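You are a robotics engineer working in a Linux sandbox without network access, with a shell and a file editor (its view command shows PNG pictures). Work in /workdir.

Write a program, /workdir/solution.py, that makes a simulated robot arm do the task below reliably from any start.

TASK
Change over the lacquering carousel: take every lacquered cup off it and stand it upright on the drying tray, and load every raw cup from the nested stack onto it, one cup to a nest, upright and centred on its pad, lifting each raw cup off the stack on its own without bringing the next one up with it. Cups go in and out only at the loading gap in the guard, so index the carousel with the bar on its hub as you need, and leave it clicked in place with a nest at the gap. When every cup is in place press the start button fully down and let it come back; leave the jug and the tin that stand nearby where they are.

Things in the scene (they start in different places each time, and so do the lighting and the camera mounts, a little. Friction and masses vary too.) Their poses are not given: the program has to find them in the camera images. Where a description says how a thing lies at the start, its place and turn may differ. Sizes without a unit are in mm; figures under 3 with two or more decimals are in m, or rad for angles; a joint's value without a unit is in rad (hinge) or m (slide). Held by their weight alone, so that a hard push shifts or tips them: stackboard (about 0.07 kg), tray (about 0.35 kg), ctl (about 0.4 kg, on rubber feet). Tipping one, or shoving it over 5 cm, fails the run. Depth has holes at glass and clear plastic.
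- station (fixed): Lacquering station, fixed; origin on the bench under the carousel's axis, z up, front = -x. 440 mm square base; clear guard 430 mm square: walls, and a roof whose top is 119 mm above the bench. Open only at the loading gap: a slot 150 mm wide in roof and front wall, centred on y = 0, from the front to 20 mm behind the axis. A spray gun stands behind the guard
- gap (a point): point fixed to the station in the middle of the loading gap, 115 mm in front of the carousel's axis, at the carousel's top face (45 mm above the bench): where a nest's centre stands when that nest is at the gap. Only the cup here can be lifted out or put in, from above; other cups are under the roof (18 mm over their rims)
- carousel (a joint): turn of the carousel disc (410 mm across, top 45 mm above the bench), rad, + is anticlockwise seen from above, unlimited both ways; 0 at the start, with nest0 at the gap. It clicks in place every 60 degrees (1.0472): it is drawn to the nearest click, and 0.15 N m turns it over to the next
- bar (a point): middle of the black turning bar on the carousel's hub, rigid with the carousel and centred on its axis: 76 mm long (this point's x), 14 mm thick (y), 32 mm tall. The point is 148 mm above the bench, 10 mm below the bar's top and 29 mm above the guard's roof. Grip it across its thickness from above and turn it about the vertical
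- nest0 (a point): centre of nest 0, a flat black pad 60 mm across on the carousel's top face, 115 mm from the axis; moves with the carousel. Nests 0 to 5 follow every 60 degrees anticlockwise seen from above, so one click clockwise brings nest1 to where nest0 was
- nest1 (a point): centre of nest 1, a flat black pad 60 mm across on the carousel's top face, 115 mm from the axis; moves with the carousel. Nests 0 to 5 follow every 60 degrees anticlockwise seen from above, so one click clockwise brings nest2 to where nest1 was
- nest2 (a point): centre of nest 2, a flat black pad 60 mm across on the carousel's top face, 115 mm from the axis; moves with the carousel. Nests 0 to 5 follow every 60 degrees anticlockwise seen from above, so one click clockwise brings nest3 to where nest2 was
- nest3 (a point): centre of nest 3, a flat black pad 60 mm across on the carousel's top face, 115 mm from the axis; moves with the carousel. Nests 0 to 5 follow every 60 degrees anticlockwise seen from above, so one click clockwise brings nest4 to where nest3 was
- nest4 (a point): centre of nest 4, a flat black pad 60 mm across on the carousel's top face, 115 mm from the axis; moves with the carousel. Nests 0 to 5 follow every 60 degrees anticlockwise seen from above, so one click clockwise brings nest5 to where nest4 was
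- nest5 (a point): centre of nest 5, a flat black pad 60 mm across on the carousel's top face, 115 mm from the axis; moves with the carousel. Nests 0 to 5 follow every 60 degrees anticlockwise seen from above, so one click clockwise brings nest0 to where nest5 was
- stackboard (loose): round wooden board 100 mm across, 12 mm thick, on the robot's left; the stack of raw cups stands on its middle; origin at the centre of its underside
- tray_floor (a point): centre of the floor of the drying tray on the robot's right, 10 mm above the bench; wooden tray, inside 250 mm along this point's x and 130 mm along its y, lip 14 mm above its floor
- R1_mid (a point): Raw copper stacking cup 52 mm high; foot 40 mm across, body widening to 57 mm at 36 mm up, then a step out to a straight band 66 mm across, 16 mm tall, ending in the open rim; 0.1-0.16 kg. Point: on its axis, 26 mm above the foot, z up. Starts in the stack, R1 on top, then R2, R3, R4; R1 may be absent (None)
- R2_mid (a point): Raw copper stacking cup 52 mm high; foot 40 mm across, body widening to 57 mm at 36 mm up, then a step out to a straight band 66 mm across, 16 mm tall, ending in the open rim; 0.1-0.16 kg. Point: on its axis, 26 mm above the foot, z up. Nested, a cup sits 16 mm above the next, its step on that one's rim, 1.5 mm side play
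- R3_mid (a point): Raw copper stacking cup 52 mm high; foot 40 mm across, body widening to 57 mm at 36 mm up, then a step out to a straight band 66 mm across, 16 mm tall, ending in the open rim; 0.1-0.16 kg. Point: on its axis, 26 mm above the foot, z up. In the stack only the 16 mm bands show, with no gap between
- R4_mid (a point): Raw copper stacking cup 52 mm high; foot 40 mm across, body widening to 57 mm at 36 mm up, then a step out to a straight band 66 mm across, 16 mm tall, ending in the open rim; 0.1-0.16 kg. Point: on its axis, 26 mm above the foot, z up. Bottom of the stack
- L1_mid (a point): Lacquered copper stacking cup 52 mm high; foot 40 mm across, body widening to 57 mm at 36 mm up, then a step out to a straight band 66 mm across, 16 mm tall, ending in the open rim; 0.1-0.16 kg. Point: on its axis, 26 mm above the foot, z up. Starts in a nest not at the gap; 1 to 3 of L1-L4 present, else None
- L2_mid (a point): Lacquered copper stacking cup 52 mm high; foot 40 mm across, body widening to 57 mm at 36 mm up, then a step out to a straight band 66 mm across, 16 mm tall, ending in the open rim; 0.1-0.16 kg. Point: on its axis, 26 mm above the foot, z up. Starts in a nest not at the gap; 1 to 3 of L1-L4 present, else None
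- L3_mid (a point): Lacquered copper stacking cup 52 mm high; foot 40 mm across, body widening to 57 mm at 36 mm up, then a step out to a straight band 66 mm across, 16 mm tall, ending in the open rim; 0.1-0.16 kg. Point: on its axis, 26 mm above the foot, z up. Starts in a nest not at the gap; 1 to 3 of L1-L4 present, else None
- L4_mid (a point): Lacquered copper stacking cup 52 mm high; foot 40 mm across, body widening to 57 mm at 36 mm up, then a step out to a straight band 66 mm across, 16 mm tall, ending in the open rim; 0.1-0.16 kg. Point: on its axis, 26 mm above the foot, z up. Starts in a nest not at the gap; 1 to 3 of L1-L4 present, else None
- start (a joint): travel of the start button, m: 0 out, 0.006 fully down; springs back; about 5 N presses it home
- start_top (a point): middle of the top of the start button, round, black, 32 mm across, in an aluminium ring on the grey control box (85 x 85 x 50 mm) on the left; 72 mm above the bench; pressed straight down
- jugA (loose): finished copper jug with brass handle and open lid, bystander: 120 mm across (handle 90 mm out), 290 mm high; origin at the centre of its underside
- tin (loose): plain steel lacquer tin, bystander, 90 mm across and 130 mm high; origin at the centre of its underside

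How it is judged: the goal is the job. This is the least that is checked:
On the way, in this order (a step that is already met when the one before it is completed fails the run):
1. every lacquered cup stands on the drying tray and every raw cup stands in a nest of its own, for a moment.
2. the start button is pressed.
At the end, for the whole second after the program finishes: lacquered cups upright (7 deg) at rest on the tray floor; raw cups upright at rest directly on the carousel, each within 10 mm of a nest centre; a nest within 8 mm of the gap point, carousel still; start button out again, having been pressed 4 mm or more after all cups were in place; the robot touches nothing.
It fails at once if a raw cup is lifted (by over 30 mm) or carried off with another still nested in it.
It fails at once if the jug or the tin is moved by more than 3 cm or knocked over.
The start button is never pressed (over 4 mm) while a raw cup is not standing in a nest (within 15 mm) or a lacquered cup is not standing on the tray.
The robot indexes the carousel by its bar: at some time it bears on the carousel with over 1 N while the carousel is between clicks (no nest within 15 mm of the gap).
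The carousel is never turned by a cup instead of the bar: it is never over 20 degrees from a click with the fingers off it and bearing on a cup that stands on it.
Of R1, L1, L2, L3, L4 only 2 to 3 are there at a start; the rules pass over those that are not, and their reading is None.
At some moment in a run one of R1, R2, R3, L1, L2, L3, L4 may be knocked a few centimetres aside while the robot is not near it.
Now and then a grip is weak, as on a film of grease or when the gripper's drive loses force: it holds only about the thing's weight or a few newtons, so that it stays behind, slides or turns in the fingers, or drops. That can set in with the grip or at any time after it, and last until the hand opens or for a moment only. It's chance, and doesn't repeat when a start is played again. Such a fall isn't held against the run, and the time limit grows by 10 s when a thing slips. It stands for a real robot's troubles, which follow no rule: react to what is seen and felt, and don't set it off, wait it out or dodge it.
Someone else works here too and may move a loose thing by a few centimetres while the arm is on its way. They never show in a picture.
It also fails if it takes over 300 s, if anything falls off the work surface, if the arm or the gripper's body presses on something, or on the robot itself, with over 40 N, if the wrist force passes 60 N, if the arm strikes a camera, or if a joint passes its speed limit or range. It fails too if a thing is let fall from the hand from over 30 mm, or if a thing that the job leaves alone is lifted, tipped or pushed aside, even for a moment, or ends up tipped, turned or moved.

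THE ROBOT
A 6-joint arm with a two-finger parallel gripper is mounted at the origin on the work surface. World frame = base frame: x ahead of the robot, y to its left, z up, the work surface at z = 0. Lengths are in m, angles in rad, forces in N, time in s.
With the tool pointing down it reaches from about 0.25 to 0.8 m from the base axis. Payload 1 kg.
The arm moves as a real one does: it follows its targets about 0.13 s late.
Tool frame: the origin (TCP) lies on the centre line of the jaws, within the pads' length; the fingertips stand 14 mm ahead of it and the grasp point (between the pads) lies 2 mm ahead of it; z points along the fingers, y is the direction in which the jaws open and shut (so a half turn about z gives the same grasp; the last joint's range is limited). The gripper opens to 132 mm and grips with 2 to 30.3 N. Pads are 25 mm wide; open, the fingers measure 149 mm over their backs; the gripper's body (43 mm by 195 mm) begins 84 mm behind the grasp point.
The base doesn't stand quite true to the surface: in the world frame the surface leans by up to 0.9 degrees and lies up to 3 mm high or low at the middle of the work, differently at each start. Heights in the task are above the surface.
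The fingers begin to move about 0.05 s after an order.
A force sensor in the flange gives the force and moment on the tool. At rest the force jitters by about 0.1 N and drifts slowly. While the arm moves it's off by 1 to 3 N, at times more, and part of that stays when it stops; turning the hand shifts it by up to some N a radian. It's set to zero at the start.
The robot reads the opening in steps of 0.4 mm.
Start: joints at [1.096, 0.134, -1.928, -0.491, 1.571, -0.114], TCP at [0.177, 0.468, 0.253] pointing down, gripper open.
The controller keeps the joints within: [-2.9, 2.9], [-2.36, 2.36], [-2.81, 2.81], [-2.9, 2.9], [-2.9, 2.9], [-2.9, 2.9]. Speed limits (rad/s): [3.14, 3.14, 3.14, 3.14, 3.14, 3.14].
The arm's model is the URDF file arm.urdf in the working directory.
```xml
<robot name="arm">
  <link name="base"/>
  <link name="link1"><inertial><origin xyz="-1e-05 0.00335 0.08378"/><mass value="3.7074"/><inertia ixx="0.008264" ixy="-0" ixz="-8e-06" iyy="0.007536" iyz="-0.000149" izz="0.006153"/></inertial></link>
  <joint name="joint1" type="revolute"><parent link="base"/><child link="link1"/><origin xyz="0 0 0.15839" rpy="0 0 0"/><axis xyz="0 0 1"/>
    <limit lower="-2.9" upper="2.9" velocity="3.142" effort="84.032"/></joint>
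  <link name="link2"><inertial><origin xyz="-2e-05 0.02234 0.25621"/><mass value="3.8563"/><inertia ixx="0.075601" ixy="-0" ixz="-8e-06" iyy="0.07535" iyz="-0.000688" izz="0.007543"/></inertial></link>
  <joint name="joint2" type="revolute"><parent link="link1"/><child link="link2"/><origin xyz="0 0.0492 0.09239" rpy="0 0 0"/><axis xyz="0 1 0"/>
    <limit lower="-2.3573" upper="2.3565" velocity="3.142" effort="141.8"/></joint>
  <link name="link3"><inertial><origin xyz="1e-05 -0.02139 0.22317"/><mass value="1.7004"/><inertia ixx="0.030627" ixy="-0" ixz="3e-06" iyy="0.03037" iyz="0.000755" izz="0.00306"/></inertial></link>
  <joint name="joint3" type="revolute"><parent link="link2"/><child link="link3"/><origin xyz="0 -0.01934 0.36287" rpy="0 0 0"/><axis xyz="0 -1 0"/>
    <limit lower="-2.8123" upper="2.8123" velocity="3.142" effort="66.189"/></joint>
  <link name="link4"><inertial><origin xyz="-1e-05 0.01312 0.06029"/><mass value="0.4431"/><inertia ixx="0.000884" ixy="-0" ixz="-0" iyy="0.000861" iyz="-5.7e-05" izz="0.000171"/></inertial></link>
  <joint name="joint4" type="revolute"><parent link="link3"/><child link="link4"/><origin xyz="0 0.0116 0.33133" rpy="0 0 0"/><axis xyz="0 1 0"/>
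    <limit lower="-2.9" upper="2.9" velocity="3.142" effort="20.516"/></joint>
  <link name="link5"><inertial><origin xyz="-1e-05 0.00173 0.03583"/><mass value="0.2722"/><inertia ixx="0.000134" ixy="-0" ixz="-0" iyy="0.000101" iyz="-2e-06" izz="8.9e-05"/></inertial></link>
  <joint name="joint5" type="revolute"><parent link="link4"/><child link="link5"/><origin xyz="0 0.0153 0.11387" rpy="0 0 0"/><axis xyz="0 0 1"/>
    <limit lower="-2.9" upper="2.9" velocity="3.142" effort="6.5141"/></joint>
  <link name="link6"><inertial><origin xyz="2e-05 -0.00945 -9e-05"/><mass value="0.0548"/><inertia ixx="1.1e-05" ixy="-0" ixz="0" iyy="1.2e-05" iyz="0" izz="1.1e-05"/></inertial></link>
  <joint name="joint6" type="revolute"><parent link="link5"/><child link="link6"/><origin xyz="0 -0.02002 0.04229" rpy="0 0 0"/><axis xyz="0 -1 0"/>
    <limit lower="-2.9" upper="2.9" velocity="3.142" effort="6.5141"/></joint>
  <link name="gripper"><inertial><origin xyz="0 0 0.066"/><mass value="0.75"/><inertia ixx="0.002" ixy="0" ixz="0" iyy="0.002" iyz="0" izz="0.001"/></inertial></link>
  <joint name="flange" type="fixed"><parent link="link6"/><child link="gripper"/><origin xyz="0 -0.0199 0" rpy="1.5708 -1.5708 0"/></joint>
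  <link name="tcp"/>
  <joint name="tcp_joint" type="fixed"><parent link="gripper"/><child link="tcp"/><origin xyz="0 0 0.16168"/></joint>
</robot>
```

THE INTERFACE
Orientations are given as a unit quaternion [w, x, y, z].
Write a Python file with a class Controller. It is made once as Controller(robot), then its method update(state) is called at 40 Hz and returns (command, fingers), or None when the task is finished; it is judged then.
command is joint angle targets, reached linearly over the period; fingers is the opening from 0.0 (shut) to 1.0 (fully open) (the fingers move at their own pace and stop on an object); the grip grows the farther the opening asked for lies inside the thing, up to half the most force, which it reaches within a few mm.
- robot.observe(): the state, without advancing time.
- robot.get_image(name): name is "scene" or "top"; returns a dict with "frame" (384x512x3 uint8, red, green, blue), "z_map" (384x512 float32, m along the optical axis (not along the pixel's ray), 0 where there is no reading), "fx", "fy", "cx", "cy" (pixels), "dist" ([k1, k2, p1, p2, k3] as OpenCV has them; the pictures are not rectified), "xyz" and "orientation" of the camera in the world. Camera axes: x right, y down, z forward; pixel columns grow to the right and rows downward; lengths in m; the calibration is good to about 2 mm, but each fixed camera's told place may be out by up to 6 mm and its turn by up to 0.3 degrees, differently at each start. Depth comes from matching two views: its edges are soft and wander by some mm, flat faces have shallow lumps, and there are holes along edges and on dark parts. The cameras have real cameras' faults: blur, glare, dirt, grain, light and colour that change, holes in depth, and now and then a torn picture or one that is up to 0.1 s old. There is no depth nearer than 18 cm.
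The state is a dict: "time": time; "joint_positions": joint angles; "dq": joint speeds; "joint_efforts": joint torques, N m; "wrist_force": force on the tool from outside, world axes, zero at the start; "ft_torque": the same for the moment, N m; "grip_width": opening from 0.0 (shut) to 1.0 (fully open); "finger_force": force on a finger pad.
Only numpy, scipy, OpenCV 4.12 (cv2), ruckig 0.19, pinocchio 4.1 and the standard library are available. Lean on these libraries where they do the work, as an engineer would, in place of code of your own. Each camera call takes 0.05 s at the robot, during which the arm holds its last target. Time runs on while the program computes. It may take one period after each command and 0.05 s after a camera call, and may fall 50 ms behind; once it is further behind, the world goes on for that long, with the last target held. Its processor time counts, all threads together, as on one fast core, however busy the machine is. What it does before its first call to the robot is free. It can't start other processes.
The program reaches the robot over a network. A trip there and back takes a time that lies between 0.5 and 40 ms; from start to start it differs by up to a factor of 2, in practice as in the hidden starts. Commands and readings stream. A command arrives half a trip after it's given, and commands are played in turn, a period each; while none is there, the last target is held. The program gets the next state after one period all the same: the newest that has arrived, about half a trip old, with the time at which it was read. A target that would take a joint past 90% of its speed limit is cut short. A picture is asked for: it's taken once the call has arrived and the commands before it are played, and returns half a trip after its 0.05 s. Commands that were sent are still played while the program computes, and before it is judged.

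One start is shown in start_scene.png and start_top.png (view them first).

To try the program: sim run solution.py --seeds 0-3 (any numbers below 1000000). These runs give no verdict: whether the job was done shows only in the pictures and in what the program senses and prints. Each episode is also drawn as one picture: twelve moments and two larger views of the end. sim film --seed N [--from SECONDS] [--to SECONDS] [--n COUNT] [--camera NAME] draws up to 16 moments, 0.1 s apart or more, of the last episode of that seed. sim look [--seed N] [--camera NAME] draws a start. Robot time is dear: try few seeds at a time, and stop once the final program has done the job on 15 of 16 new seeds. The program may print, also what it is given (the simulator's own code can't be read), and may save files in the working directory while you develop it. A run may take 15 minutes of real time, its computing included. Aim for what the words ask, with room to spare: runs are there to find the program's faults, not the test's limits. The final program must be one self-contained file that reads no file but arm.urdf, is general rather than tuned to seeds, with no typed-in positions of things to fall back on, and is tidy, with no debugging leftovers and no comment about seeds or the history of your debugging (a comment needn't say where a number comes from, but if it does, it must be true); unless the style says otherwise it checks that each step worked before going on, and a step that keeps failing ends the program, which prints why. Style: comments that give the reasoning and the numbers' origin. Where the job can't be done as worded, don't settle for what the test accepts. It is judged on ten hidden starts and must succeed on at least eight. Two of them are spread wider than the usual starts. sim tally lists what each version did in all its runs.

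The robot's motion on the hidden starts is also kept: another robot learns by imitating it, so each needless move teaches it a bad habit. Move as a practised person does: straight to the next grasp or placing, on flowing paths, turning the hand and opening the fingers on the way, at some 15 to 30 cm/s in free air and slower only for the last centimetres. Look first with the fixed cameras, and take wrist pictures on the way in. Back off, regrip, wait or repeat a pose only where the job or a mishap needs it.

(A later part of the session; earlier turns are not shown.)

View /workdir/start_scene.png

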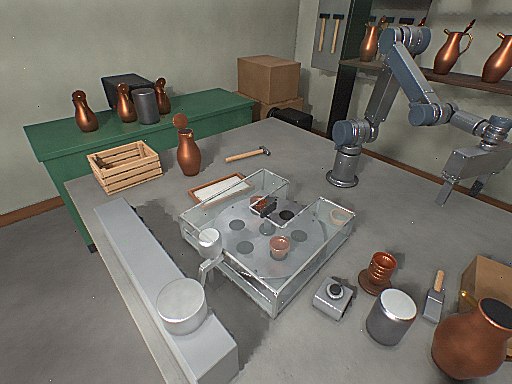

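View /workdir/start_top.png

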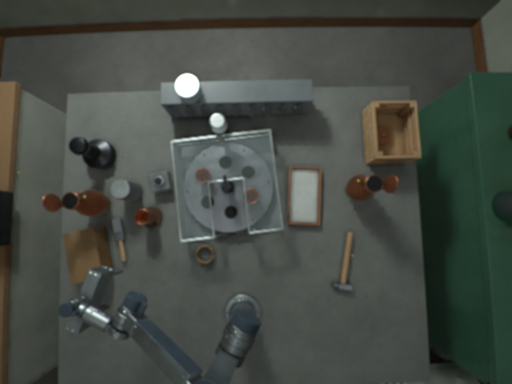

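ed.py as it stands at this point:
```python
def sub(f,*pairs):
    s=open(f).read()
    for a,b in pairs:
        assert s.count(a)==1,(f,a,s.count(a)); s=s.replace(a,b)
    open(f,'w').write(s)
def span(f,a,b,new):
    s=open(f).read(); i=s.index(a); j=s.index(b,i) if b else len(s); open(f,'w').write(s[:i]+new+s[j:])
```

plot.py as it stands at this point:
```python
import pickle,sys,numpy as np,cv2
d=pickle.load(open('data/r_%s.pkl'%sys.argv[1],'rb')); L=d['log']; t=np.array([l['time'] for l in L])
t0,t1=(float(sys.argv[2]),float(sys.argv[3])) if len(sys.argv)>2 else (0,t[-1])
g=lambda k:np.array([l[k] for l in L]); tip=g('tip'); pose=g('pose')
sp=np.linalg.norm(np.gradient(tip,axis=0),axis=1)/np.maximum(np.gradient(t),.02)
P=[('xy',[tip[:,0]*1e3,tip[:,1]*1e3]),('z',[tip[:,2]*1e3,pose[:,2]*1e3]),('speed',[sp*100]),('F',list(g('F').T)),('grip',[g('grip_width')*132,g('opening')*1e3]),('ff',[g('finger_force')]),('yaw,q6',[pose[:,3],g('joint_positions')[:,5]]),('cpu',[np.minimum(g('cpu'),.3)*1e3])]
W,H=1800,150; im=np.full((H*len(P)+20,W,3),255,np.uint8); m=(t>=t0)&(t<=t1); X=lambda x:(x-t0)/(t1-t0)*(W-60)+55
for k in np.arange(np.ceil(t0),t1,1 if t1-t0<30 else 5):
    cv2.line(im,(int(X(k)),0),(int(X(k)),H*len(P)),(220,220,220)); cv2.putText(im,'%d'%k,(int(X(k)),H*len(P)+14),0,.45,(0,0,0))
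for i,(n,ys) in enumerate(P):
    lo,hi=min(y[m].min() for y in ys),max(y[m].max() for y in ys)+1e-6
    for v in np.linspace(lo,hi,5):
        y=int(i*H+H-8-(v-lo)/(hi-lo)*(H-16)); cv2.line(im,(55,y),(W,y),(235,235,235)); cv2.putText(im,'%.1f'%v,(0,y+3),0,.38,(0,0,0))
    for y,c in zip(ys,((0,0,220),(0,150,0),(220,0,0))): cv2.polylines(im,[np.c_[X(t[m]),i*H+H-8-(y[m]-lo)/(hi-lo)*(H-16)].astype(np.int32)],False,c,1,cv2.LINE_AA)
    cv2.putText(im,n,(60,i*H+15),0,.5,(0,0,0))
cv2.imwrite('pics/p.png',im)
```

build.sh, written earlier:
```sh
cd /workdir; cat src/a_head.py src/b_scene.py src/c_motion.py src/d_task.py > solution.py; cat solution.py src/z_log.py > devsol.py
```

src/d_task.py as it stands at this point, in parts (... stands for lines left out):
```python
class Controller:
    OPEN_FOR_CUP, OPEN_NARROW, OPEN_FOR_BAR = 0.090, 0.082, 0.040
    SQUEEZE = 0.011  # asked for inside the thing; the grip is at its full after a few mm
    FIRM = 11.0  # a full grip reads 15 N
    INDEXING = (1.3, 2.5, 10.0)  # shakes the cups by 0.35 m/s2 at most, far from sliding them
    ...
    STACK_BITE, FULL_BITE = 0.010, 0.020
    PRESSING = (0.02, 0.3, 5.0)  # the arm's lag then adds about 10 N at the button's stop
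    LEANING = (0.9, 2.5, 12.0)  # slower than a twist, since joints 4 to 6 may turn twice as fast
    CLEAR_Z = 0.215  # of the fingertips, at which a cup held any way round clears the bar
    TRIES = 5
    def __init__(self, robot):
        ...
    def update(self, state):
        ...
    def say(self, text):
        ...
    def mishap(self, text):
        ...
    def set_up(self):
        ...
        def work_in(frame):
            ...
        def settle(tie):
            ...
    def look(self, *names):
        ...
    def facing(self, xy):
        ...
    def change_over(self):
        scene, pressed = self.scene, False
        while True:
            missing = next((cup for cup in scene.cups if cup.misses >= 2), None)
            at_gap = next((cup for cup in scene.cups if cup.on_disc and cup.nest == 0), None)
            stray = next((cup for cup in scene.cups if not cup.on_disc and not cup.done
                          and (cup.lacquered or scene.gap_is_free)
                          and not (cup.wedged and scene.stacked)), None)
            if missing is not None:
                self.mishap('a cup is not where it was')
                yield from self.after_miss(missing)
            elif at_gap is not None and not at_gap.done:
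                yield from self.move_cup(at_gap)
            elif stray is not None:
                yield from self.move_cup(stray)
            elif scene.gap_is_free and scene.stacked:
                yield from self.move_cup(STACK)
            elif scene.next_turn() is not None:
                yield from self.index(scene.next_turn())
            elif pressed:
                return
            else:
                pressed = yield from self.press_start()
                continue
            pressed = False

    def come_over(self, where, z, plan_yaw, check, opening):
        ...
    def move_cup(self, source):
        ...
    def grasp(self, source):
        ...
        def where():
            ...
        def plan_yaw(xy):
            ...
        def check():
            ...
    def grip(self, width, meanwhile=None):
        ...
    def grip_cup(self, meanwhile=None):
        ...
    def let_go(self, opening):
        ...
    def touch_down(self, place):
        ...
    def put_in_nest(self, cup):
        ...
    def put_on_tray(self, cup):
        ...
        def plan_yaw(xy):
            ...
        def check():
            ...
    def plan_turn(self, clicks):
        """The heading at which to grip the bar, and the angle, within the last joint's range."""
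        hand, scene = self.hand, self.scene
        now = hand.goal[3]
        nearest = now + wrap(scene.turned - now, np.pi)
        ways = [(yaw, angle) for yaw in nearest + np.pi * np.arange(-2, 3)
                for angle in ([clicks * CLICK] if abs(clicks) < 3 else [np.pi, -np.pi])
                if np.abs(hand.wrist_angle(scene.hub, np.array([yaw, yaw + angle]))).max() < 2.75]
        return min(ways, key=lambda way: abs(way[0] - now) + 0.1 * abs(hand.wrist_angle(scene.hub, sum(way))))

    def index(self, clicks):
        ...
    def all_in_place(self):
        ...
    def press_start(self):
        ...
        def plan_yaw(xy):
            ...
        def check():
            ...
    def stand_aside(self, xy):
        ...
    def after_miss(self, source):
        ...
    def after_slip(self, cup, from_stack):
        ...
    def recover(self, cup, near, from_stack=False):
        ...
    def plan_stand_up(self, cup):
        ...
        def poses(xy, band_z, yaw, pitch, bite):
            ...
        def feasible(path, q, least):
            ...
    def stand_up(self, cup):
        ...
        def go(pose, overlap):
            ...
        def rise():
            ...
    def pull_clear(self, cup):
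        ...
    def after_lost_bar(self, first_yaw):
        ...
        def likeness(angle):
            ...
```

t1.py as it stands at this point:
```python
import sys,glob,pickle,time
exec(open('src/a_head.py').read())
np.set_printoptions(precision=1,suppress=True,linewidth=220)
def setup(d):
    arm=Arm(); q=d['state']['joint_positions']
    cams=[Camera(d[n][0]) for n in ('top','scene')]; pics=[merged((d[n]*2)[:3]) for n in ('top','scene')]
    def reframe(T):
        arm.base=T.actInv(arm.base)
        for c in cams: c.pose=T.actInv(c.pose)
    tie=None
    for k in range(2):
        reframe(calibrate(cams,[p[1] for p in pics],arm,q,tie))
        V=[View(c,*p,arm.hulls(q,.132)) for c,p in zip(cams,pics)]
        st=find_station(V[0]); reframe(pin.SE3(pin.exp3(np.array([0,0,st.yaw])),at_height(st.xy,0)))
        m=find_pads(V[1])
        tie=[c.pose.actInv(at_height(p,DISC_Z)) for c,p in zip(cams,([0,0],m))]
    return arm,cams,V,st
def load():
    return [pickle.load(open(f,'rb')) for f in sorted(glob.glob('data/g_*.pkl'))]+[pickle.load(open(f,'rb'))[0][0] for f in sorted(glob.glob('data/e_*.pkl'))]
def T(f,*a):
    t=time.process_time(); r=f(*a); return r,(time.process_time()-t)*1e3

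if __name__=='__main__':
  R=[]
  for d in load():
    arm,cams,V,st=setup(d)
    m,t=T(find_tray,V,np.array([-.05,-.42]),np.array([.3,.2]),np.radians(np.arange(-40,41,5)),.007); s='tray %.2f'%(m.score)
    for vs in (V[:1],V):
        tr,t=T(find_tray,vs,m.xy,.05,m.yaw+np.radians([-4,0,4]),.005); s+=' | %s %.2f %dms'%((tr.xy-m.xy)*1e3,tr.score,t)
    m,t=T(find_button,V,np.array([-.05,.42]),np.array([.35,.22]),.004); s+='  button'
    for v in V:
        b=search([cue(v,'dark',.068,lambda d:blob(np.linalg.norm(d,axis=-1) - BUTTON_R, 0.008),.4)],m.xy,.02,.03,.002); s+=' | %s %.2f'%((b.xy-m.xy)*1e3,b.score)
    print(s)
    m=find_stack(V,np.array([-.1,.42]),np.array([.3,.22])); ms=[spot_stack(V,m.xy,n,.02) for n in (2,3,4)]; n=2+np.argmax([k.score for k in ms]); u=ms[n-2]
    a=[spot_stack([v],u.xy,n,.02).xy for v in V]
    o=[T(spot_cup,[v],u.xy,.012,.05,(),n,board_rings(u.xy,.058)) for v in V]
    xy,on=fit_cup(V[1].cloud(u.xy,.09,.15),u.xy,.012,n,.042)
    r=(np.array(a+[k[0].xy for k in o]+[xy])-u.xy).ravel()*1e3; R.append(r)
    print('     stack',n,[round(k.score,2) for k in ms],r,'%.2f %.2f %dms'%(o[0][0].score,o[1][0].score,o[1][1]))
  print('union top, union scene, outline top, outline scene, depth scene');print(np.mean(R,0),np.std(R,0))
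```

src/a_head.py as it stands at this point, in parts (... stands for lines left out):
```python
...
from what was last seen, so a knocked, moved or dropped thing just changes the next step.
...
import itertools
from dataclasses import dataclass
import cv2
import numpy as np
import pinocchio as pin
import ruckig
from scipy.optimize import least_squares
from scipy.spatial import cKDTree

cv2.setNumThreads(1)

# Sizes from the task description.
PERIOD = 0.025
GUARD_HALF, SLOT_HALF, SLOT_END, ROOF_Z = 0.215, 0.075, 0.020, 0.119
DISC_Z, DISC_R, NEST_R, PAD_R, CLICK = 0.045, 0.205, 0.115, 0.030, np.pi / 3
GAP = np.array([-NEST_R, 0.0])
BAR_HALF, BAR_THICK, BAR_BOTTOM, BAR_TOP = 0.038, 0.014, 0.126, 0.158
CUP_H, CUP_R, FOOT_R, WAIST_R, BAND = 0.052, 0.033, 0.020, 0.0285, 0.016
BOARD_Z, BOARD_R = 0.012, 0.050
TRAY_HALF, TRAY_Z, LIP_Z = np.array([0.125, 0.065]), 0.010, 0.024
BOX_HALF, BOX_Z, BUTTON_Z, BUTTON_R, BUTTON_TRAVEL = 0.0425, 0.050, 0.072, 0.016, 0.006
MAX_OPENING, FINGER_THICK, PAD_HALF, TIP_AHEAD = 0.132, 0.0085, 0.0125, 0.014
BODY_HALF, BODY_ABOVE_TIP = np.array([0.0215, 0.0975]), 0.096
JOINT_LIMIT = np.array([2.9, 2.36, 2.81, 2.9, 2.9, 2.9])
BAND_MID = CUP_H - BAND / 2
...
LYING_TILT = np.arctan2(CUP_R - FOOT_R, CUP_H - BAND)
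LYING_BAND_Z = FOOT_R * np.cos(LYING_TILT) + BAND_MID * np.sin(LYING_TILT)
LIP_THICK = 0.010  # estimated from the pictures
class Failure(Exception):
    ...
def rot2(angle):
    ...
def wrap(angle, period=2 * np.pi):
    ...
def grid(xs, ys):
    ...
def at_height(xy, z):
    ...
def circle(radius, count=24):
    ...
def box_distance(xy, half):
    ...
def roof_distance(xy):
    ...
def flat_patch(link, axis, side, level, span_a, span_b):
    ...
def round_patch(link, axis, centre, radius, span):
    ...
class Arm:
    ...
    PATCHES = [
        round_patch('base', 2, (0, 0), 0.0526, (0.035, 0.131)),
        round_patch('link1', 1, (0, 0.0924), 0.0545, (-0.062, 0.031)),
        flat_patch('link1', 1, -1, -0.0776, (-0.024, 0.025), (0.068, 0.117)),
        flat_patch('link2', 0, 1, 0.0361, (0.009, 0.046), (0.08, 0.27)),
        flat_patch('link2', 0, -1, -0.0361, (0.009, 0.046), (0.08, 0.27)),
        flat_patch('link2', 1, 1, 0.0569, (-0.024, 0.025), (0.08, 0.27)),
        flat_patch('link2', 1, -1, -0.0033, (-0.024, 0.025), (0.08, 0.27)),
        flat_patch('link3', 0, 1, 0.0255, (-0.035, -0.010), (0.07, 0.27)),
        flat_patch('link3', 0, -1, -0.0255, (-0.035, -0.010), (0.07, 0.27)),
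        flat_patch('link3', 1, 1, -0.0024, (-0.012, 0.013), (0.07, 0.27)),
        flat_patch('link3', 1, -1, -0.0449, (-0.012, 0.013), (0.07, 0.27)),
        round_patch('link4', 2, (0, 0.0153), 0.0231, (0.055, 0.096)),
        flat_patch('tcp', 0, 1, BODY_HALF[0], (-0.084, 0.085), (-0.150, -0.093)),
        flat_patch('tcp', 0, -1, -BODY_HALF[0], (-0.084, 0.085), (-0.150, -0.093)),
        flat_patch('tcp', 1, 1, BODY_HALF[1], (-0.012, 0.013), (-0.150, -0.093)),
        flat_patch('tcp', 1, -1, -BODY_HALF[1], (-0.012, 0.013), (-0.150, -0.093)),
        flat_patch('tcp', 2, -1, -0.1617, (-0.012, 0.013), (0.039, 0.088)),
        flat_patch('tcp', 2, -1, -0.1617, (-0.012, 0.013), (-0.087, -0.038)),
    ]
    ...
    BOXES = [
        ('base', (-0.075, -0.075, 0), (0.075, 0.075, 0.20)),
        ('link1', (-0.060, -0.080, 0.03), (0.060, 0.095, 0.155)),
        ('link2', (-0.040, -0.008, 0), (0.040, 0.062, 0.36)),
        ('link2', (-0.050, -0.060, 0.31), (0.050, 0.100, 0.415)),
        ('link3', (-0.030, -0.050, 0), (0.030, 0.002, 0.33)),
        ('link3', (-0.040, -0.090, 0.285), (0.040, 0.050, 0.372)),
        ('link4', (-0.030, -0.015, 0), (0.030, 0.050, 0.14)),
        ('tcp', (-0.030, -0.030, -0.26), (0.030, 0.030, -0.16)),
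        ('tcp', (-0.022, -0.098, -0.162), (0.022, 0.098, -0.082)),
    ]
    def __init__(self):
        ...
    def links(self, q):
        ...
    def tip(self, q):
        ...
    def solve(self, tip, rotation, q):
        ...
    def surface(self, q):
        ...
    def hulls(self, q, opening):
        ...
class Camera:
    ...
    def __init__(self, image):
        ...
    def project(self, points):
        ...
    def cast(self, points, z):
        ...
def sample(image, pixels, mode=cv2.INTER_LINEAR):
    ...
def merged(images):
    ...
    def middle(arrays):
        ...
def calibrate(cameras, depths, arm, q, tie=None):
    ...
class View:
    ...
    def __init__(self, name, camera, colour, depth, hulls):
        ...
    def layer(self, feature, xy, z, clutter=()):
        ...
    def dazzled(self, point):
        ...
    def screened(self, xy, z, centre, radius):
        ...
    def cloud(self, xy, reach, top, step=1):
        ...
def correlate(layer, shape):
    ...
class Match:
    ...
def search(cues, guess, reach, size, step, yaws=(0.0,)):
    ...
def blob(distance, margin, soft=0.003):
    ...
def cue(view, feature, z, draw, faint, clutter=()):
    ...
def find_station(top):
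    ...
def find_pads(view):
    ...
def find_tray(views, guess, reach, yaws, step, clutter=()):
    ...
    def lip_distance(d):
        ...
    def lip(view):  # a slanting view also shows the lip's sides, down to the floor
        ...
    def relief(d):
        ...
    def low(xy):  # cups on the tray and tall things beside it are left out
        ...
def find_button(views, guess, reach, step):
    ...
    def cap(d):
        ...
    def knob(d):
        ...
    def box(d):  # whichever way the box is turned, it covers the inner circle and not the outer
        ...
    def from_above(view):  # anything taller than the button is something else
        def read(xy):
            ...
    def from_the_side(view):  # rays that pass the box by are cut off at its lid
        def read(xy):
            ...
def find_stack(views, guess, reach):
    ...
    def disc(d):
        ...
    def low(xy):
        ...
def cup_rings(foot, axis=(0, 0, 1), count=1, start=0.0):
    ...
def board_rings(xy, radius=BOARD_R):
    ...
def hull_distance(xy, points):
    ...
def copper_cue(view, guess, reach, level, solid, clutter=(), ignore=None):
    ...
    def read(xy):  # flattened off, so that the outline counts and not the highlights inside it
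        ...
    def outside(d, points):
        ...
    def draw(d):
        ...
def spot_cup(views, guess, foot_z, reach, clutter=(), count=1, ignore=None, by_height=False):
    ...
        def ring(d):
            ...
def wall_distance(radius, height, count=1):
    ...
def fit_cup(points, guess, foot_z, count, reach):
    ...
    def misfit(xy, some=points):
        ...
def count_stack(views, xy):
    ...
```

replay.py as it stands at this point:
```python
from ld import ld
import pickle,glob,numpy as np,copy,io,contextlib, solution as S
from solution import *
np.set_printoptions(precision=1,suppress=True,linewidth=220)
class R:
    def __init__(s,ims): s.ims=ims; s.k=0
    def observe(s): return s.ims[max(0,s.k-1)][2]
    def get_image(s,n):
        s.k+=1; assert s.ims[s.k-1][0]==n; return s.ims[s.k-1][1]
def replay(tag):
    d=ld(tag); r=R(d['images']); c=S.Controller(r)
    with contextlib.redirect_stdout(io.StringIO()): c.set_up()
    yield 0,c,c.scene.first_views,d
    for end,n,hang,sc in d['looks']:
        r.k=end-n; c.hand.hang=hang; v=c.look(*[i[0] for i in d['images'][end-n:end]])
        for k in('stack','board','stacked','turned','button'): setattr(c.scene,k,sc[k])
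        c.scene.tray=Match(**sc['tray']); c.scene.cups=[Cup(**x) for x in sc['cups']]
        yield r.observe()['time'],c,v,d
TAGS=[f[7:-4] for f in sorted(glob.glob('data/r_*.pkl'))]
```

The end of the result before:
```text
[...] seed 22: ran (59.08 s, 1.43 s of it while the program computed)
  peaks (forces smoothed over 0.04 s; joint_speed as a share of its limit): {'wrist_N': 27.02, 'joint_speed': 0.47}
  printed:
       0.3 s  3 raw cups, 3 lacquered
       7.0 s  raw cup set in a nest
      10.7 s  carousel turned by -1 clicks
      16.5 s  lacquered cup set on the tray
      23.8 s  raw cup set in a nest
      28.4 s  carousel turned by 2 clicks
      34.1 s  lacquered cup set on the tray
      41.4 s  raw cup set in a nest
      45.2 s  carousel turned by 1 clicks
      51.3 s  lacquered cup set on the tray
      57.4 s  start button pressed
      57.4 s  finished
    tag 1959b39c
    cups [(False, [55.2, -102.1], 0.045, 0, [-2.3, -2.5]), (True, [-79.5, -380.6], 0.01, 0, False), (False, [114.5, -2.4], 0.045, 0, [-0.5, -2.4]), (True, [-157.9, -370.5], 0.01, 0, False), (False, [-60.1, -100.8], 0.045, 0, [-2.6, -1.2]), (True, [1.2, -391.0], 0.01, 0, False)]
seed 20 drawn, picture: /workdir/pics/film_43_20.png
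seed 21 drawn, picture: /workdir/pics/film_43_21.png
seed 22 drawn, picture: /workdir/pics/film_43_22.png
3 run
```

```bash
cd /workdir && python3 - <<'E'
from ed import *
sub('src/d_task.py',
("""        return min(ways, key=lambda way: abs(way[0] - now)""","""        if not ways:  # half a turn does not always fit, but two clicks do; the third is a new step
            return self.plan_turn(2 * np.sign(clicks))
        return min(ways, key=lambda way: abs(way[0] - now)"""),
("if cup.on_disc and cup.nest == 0), None)","if cup.on_disc and cup.nest == 0\n                           and not cup.done), None)"),
("elif at_gap is not None and not at_gap.done:","elif at_gap is not None:"))
sub('src/a_head.py',("DISC_Z, DISC_R, NEST_R, PAD_R, CLICK = 0.045, 0.205, 0.115,","DISC_Z, NEST_R, PAD_R, CLICK = 0.045, 0.115,"))
E
sh build.sh; sim run devsol.py --seeds 21; python3 plot.py 19e22474
```

View /workdir/pics/p.png

```text
seed 21: ran (66.35 s, 1.14 s of it while the program computed)
  peaks (forces smoothed over 0.04 s; joint_speed as a share of its limit): {'wrist_N': 24.2, 'joint_speed': 0.54}; upsets: ['R1 knocked at 44.6 s']
  printed:
       0.3 s  4 raw cups, 1 lacquered
       6.0 s  raw cup set in a nest
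       9.7 s  carousel turned by -1 clicks
      15.8 s  raw cup set in a nest
      19.5 s  carousel turned by -1 clicks
      25.5 s  lacquered cup set on the tray
      33.0 s  raw cup set in a nest
      36.7 s  carousel turned by -1 clicks
      42.9 s  raw cup set in a nest
      45.8 s  a cup is not in place
      51.3 s  carousel turned by 2 clicks
      56.4 s  carousel turned by 1 clicks
      60.4 s  raw cup set in a nest
      64.8 s  start button pressed
      64.8 s  finished
    tag 1b8801d4
    cups [(False, [-56.7, -100.8], 0.045, 0, [0.8, -1.2]), (True, [71.6, -398.5], 0.01, 0, False), (False, [57.2, -101.1], 0.045, 0, [-0.3, -1.5]), (False, [114.9, -2.0], 0.045, 0, [-0.1, -2.0]), (False, [-113.5, -0.7], 0.045, 0, [1.5, -0.7])]
seed 21 drawn, picture: /workdir/pics/film_44_21.png
1 run
```

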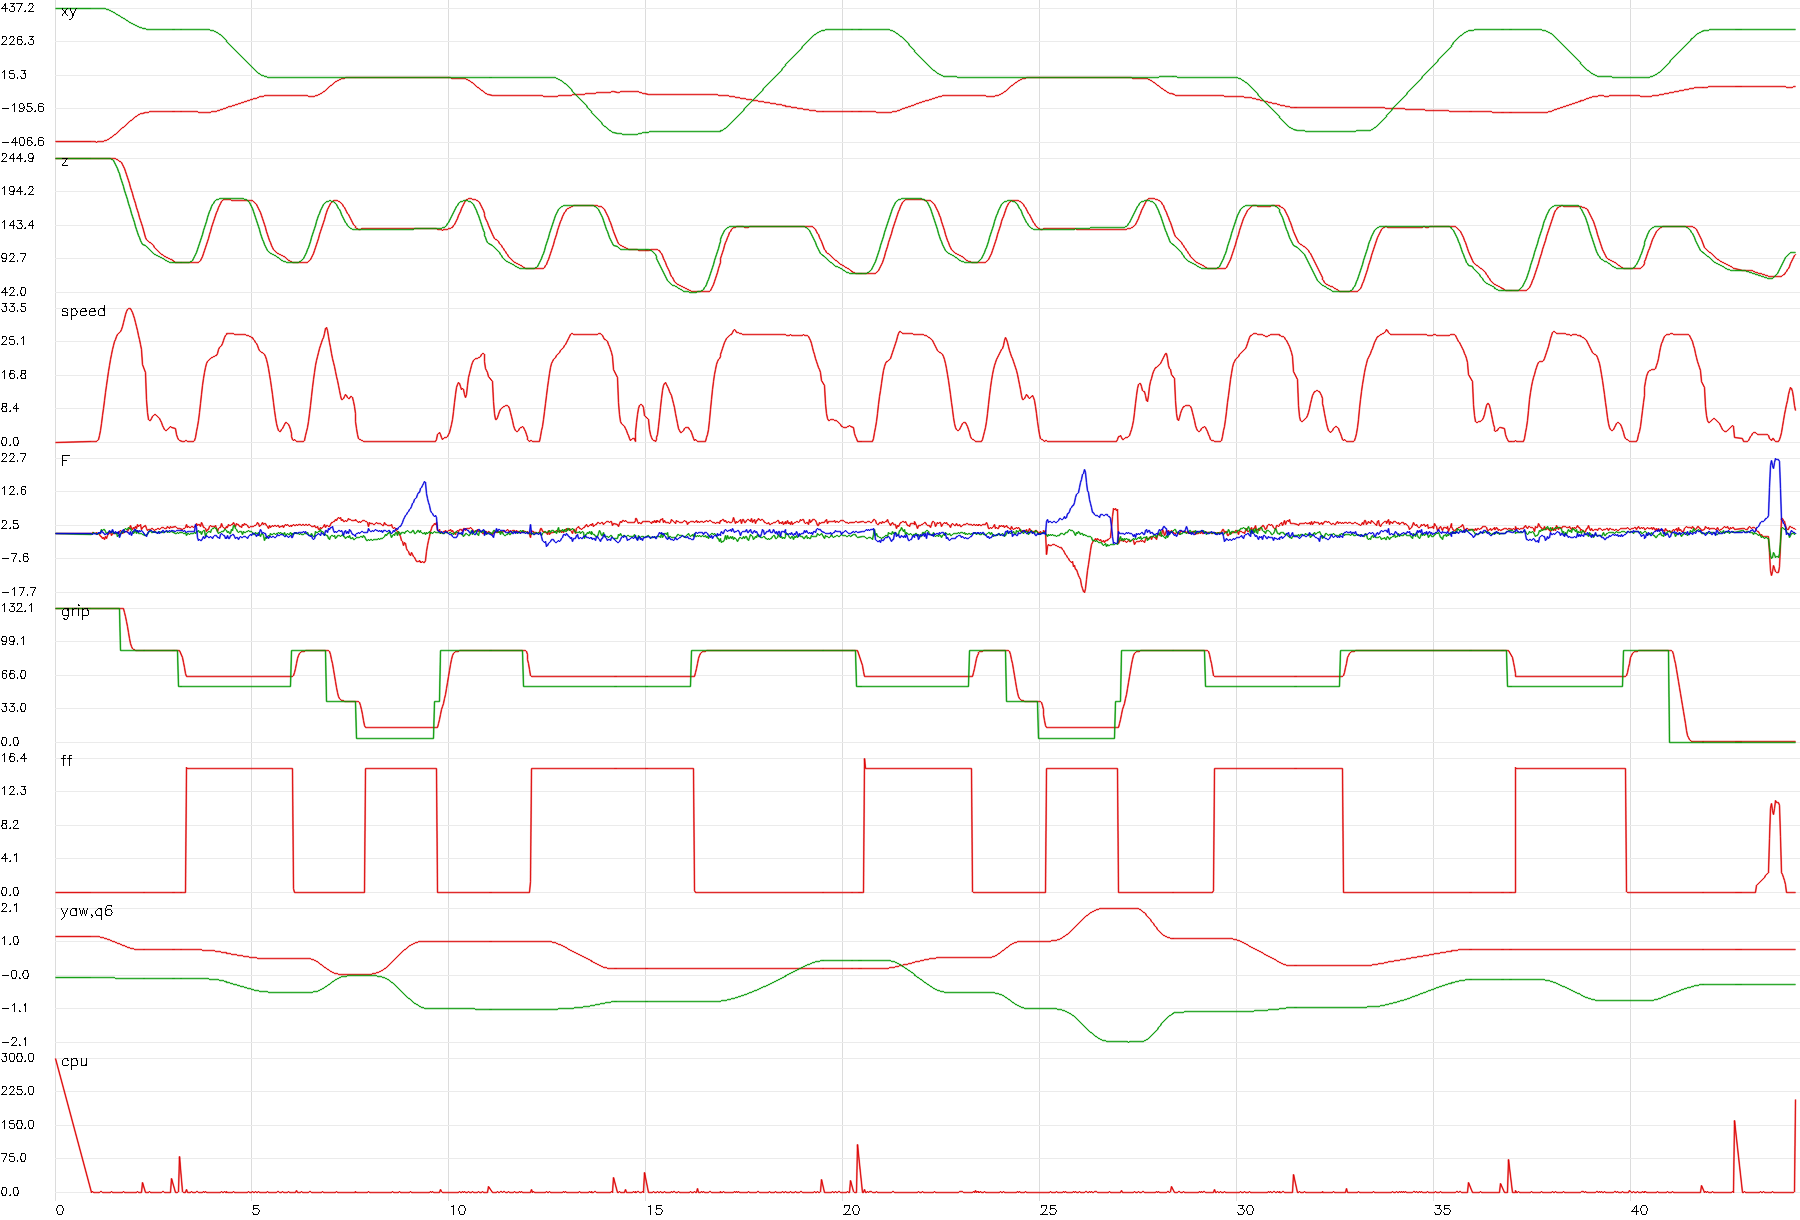

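```bash
cd /workdir && export OMP_NUM_THREADS=1; python3 - <<'E'
import pickle,glob,numpy as np
for f in sorted(glob.glob('data/r_*.pkl')):
    d=pickle.load(open(f,'rb')); L=d['log']
    ff=np.array([l['finger_force'] for l in L if l['hang'] is not None]); 
    print(f,len(ff),(ff<11).sum(),ff.min().round(1) if len(ff) else None,[t for _,t in d['texts'] if 'DROP' in t or 'weak' in t][:3])
E
sim tally | tail -40
(cat devsol.py src/z_drop.py; echo "SALT,WHEN,NDROP=0,(0.0,2.2),1") | sed 's/TRIES = 20/TRIES = 7/' > devdrop.py; sim run devdrop.py --seeds 23-26
```

```text
data/r_17ea48b3.pkl 803 34 0.0 ['DROP at [-60. 369. 181.]', 'DROP at [-220.  312.  204.]', 'DROP at [-159.   40.  169.]']
data/r_189a23c3.pkl 806 22 2.4 []
data/r_18f58c67.pkl 617 0 15.1 []
data/r_190e99c3.pkl 768 0 11.8 []
data/r_191c9ea2.pkl 806 0 15.1 []
data/r_193eb29d.pkl 592 27 0.0 ['DROP at [-233.  378.  176.]', 'DROP at [-113.  -78.  172.]']
data/r_1959b39c.pkl 721 0 15.1 []
data/r_195cf698.pkl 580 0 15.1 []
data/r_1992124e.pkl 870 0 12.3 []
data/r_19b18e73.pkl 561 0 11.9 []
data/r_19e22474.pkl 604 0 15.1 []
data/r_19f730a9.pkl 722 0 15.1 []
data/r_1a0396d3.pkl 635 0 15.1 []
data/r_1aedc501.pkl 1006 31 0.0 ['DROP at [-49. 466. 108.]', 'DROP at [-110. -363.  167.]', 'DROP at [-51. 465.  91.]']
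data/r_1b565bfd.pkl 776 0 15.1 []
data/r_1b8801d4.pkl 630 0 11.9 []
data/r_1b9a48fe.pkl 599 0 15.1 []
data/r_1ba60065.pkl 312 22 0.0 ['DROP at [-100.  246.  182.]', 'DROP at [  -6. -348.  168.]']
version 1, grab.py: 4 runs, on seeds 0-3; peak wrist force 0 N, highest fall 0 mm, largest shift of a thing to be left alone 0 mm
version 2, grab.py: 12 runs, on seeds 4-15; peak wrist force 0 N, highest fall 0 mm, largest shift of a thing to be left alone 0 mm
version 3, explore.py: 3 runs, on seeds 16-18; peak wrist force 1 N, highest fall 0 mm, largest shift of a thing to be left alone 0 mm
version 4, devsol.py: 2 runs, on seeds 0-1; peak wrist force 36 N, highest fall 0 mm, largest shift of a thing to be left alone 0 mm
version 5, devsol.py: 4 runs, on seeds 1-4; peak wrist force 34 N, highest fall 0 mm, largest shift of a thing to be left alone 0 mm
version 6, devdrop.py: 3 runs, on seeds 5-7; peak wrist force 20 N, highest fall 106 mm, largest shift of a thing to be left alone 0 mm
version 7, devdrop.py: 3 runs, on seeds 5-7; peak wrist force 14 N, highest fall 89 mm, largest shift of a thing to be left alone 3 mm
version 8, devdrop.py: 3 runs, on seeds 6-8; peak wrist force 41 N, highest fall 130 mm, largest shift of a thing to be left alone 4 mm
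version 9, devsol.py: 6 runs, on seeds 9-14; peak wrist force 31 N, highest fall 0 mm, largest shift of a thing to be left alone 0 mm
version 10, devsol.py: 3 runs, on seeds 20-22; peak wrist force 27 N, highest fall 0 mm, largest shift of a thing to be left alone 0 mm
version 11, devsol.py: 1 runs, on seeds 21; peak wrist force 24 N, highest fall 0 mm, largest shift of a thing to be left alone 0 mm
The program as it stands hasn't run.
seed 23: ran (68.57 s, 2.21 s of it while the program computed)
  peaks (forces smoothed over 0.04 s; joint_speed as a share of its limit): {'wrist_N': 21.63, 'joint_speed': 0.59}; upsets: ['tray was moved 27 mm at 30.9 s', 'L4 knocked at 36.3 s']
  printed:
       0.3 s  3 raw cups, 2 lacquered
       4.7 s  DROP at [-182.  193.  181.]
       4.8 s  a cup slipped out of the fingers
       7.8 s  found it on its side
      18.7 s  cup stood up
      23.4 s  raw cup set in a nest
      27.1 s  carousel turned by 1 clicks
      31.8 s  the thing under the hand has moved
      33.9 s  lacquered cup set on the tray
      41.8 s  raw cup set in a nest
      47.1 s  carousel turned by -3 clicks
      51.6 s  the thing under the hand has moved
      54.5 s  lacquered cup set on the tray
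      62.2 s  raw cup set in a nest
      66.9 s  start button pressed
      66.9 s  finished
    tag 1995a174
    cups [(False, [56.9, 98.4], 0.045, 0, [-0.6, -1.2]), (True, [-105.3, -443.3], 0.01, 0, False), (False, [114.6, -0.9], 0.045, 0, [-0.4, -0.9]), (True, [1.1, -392.9], 0.01, 0, False), (False, [-114.3, -0.7], 0.045, 0, [0.7, -0.7])]
seed 24: ran (80.17 s, 1.43 s of it while the program computed)
  peaks (forces smoothed over 0.04 s; joint_speed as a share of its limit): {'wrist_N': 32.42, 'joint_speed': 0.57}; upsets: ['tray was moved 35 mm at 32.1 s', 'R3 knocked at 32.8 s']
  printed:
       0.3 s  3 raw cups, 3 lacquered
       4.2 s  DROP at [-197.  289.  182.]
       4.4 s  a cup slipped out of the fingers
       7.1 s  found it on its side
      19.3 s  cup stood up
      24.2 s  raw cup set in a nest
      27.9 s  carousel turned by 1 clicks
      32.9 s  the thing under the hand has moved
      35.1 s  lacquered cup set on the tray
      43.1 s  raw cup set in a nest
      47.6 s  carousel turned by -2 clicks
      54.1 s  lacquered cup set on the tray
      62.1 s  raw cup set in a nest
      65.9 s  carousel turned by -1 clicks
      72.3 s  lacquered cup set on the tray
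      78.6 s  start button pressed
      78.6 s  finished
    tag 193d052d
    cups [(False, [60.0, 98.9], 0.045, 0, [2.5, -0.7]), (True, [-227.2, -510.4], 0.01, 0, False), (False, [114.0, -0.8], 0.045, 0, [-1.0, -0.8]), (True, [-307.4, -509.9], 0.01, 0, False), (False, [-57.6, 98.3], 0.045, 0, [-0.1, -1.3]), (True, [-145.7, -510.1], 0.01, 0, False)]
seed 25: ran (100.02 s, 4.4 s of it while the program computed)
  peaks (forces smoothed over 0.04 s; joint_speed as a share of its limit): {'wrist_N': 33.47, 'joint_speed': 0.49}
  printed:
       0.4 s  4 raw cups, 2 lacquered
       4.3 s  DROP at [-219.  429.  162.]
       4.5 s  a cup slipped out of the fingers
       7.4 s  found it on its side
      12.5 s  the fingers did not close on a cup
      18.4 s  found it on its side
      23.6 s  the fingers did not close on a cup
      28.8 s  found it on its side
      40.9 s  cup stood up
      41.8 s  the thing under the hand has moved
      46.7 s  raw cup set in a nest
      50.4 s  carousel turned by -1 clicks
      57.4 s  raw cup set in a nest
      61.2 s  carousel turned by -1 clicks
      67.0 s  lacquered cup set on the tray
      75.2 s  raw cup set in a nest
      79.7 s  carousel turned by -2 clicks
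      85.5 s  lacquered cup set on the tray
      93.5 s  raw cup set in a nest
      98.2 s  start button pressed
      98.2 s  finished
    tag 19f4212a
    cups [(False, [56.2, -101.5], 0.045, 0, [-1.3, -1.9]), (False, [114.9, -0.9], 0.045, 0, [-0.1, -0.9]), (True, [-22.8, -370.9], 0.01, 0, False), (False, [59.1, 99.1], 0.045, 0, [1.6, -0.5]), (True, [-102.6, -382.7], 0.01, 0, False), (False, [-118.1, 0.2], 0.045, 0, [-3.1, 0.2])]
seed 26: ran (91.6 s, 3.57 s of it while the program computed)
  peaks (forces smoothed over 0.04 s; joint_speed as a share of its limit): {'wrist_N': 23.81, 'joint_speed': 0.5}; upsets: ['R2 knocked at 65.7 s']
  printed:
       0.3 s  3 raw cups, 3 lacquered
       4.4 s  DROP at [-118.  338.  154.]
       4.5 s  a cup slipped out of the fingers
       7.8 s  found it on its side
       7.8 s  a cup lies where the fingers cannot get astride it
      14.4 s  raw cup set in a nest
      18.1 s  carousel turned by -1 clicks
      24.3 s  lacquered cup set on the tray
      32.0 s  raw cup set in a nest
      35.8 s  carousel turned by -1 clicks
      42.0 s  lacquered cup set on the tray
      44.6 s  found it on its side
      44.6 s  a cup lies where the fingers cannot get astride it
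      54.5 s  found it on its side
      66.7 s  cup stood up
      67.6 s  the thing under the hand has moved
      72.6 s  raw cup set in a nest
      77.2 s  carousel turned by -2 clicks
      83.5 s  lacquered cup set on the tray
      89.9 s  start button pressed
      89.9 s  finished
    tag 1afef3fa
    cups [(False, [55.1, -101.0], 0.045, 0, [-2.4, -1.4]), (True, [-157.0, -465.8], 0.01, 0, False), (False, [115.7, -0.8], 0.045, 0, [0.7, -0.8]), (True, [-236.9, -458.9], 0.01, 0, False), (False, [57.6, 100.9], 0.045, 0, [0.1, 1.3]), (True, [-73.7, -469.9], 0.01, 0, False)]
seed 23 drawn, picture: /workdir/pics/film_48_23.png
seed 24 drawn, picture: /workdir/pics/film_48_24.png
seed 25 drawn, picture: /workdir/pics/film_48_25.png
seed 26 drawn, picture: /workdir/pics/film_48_26.png
4 run
```

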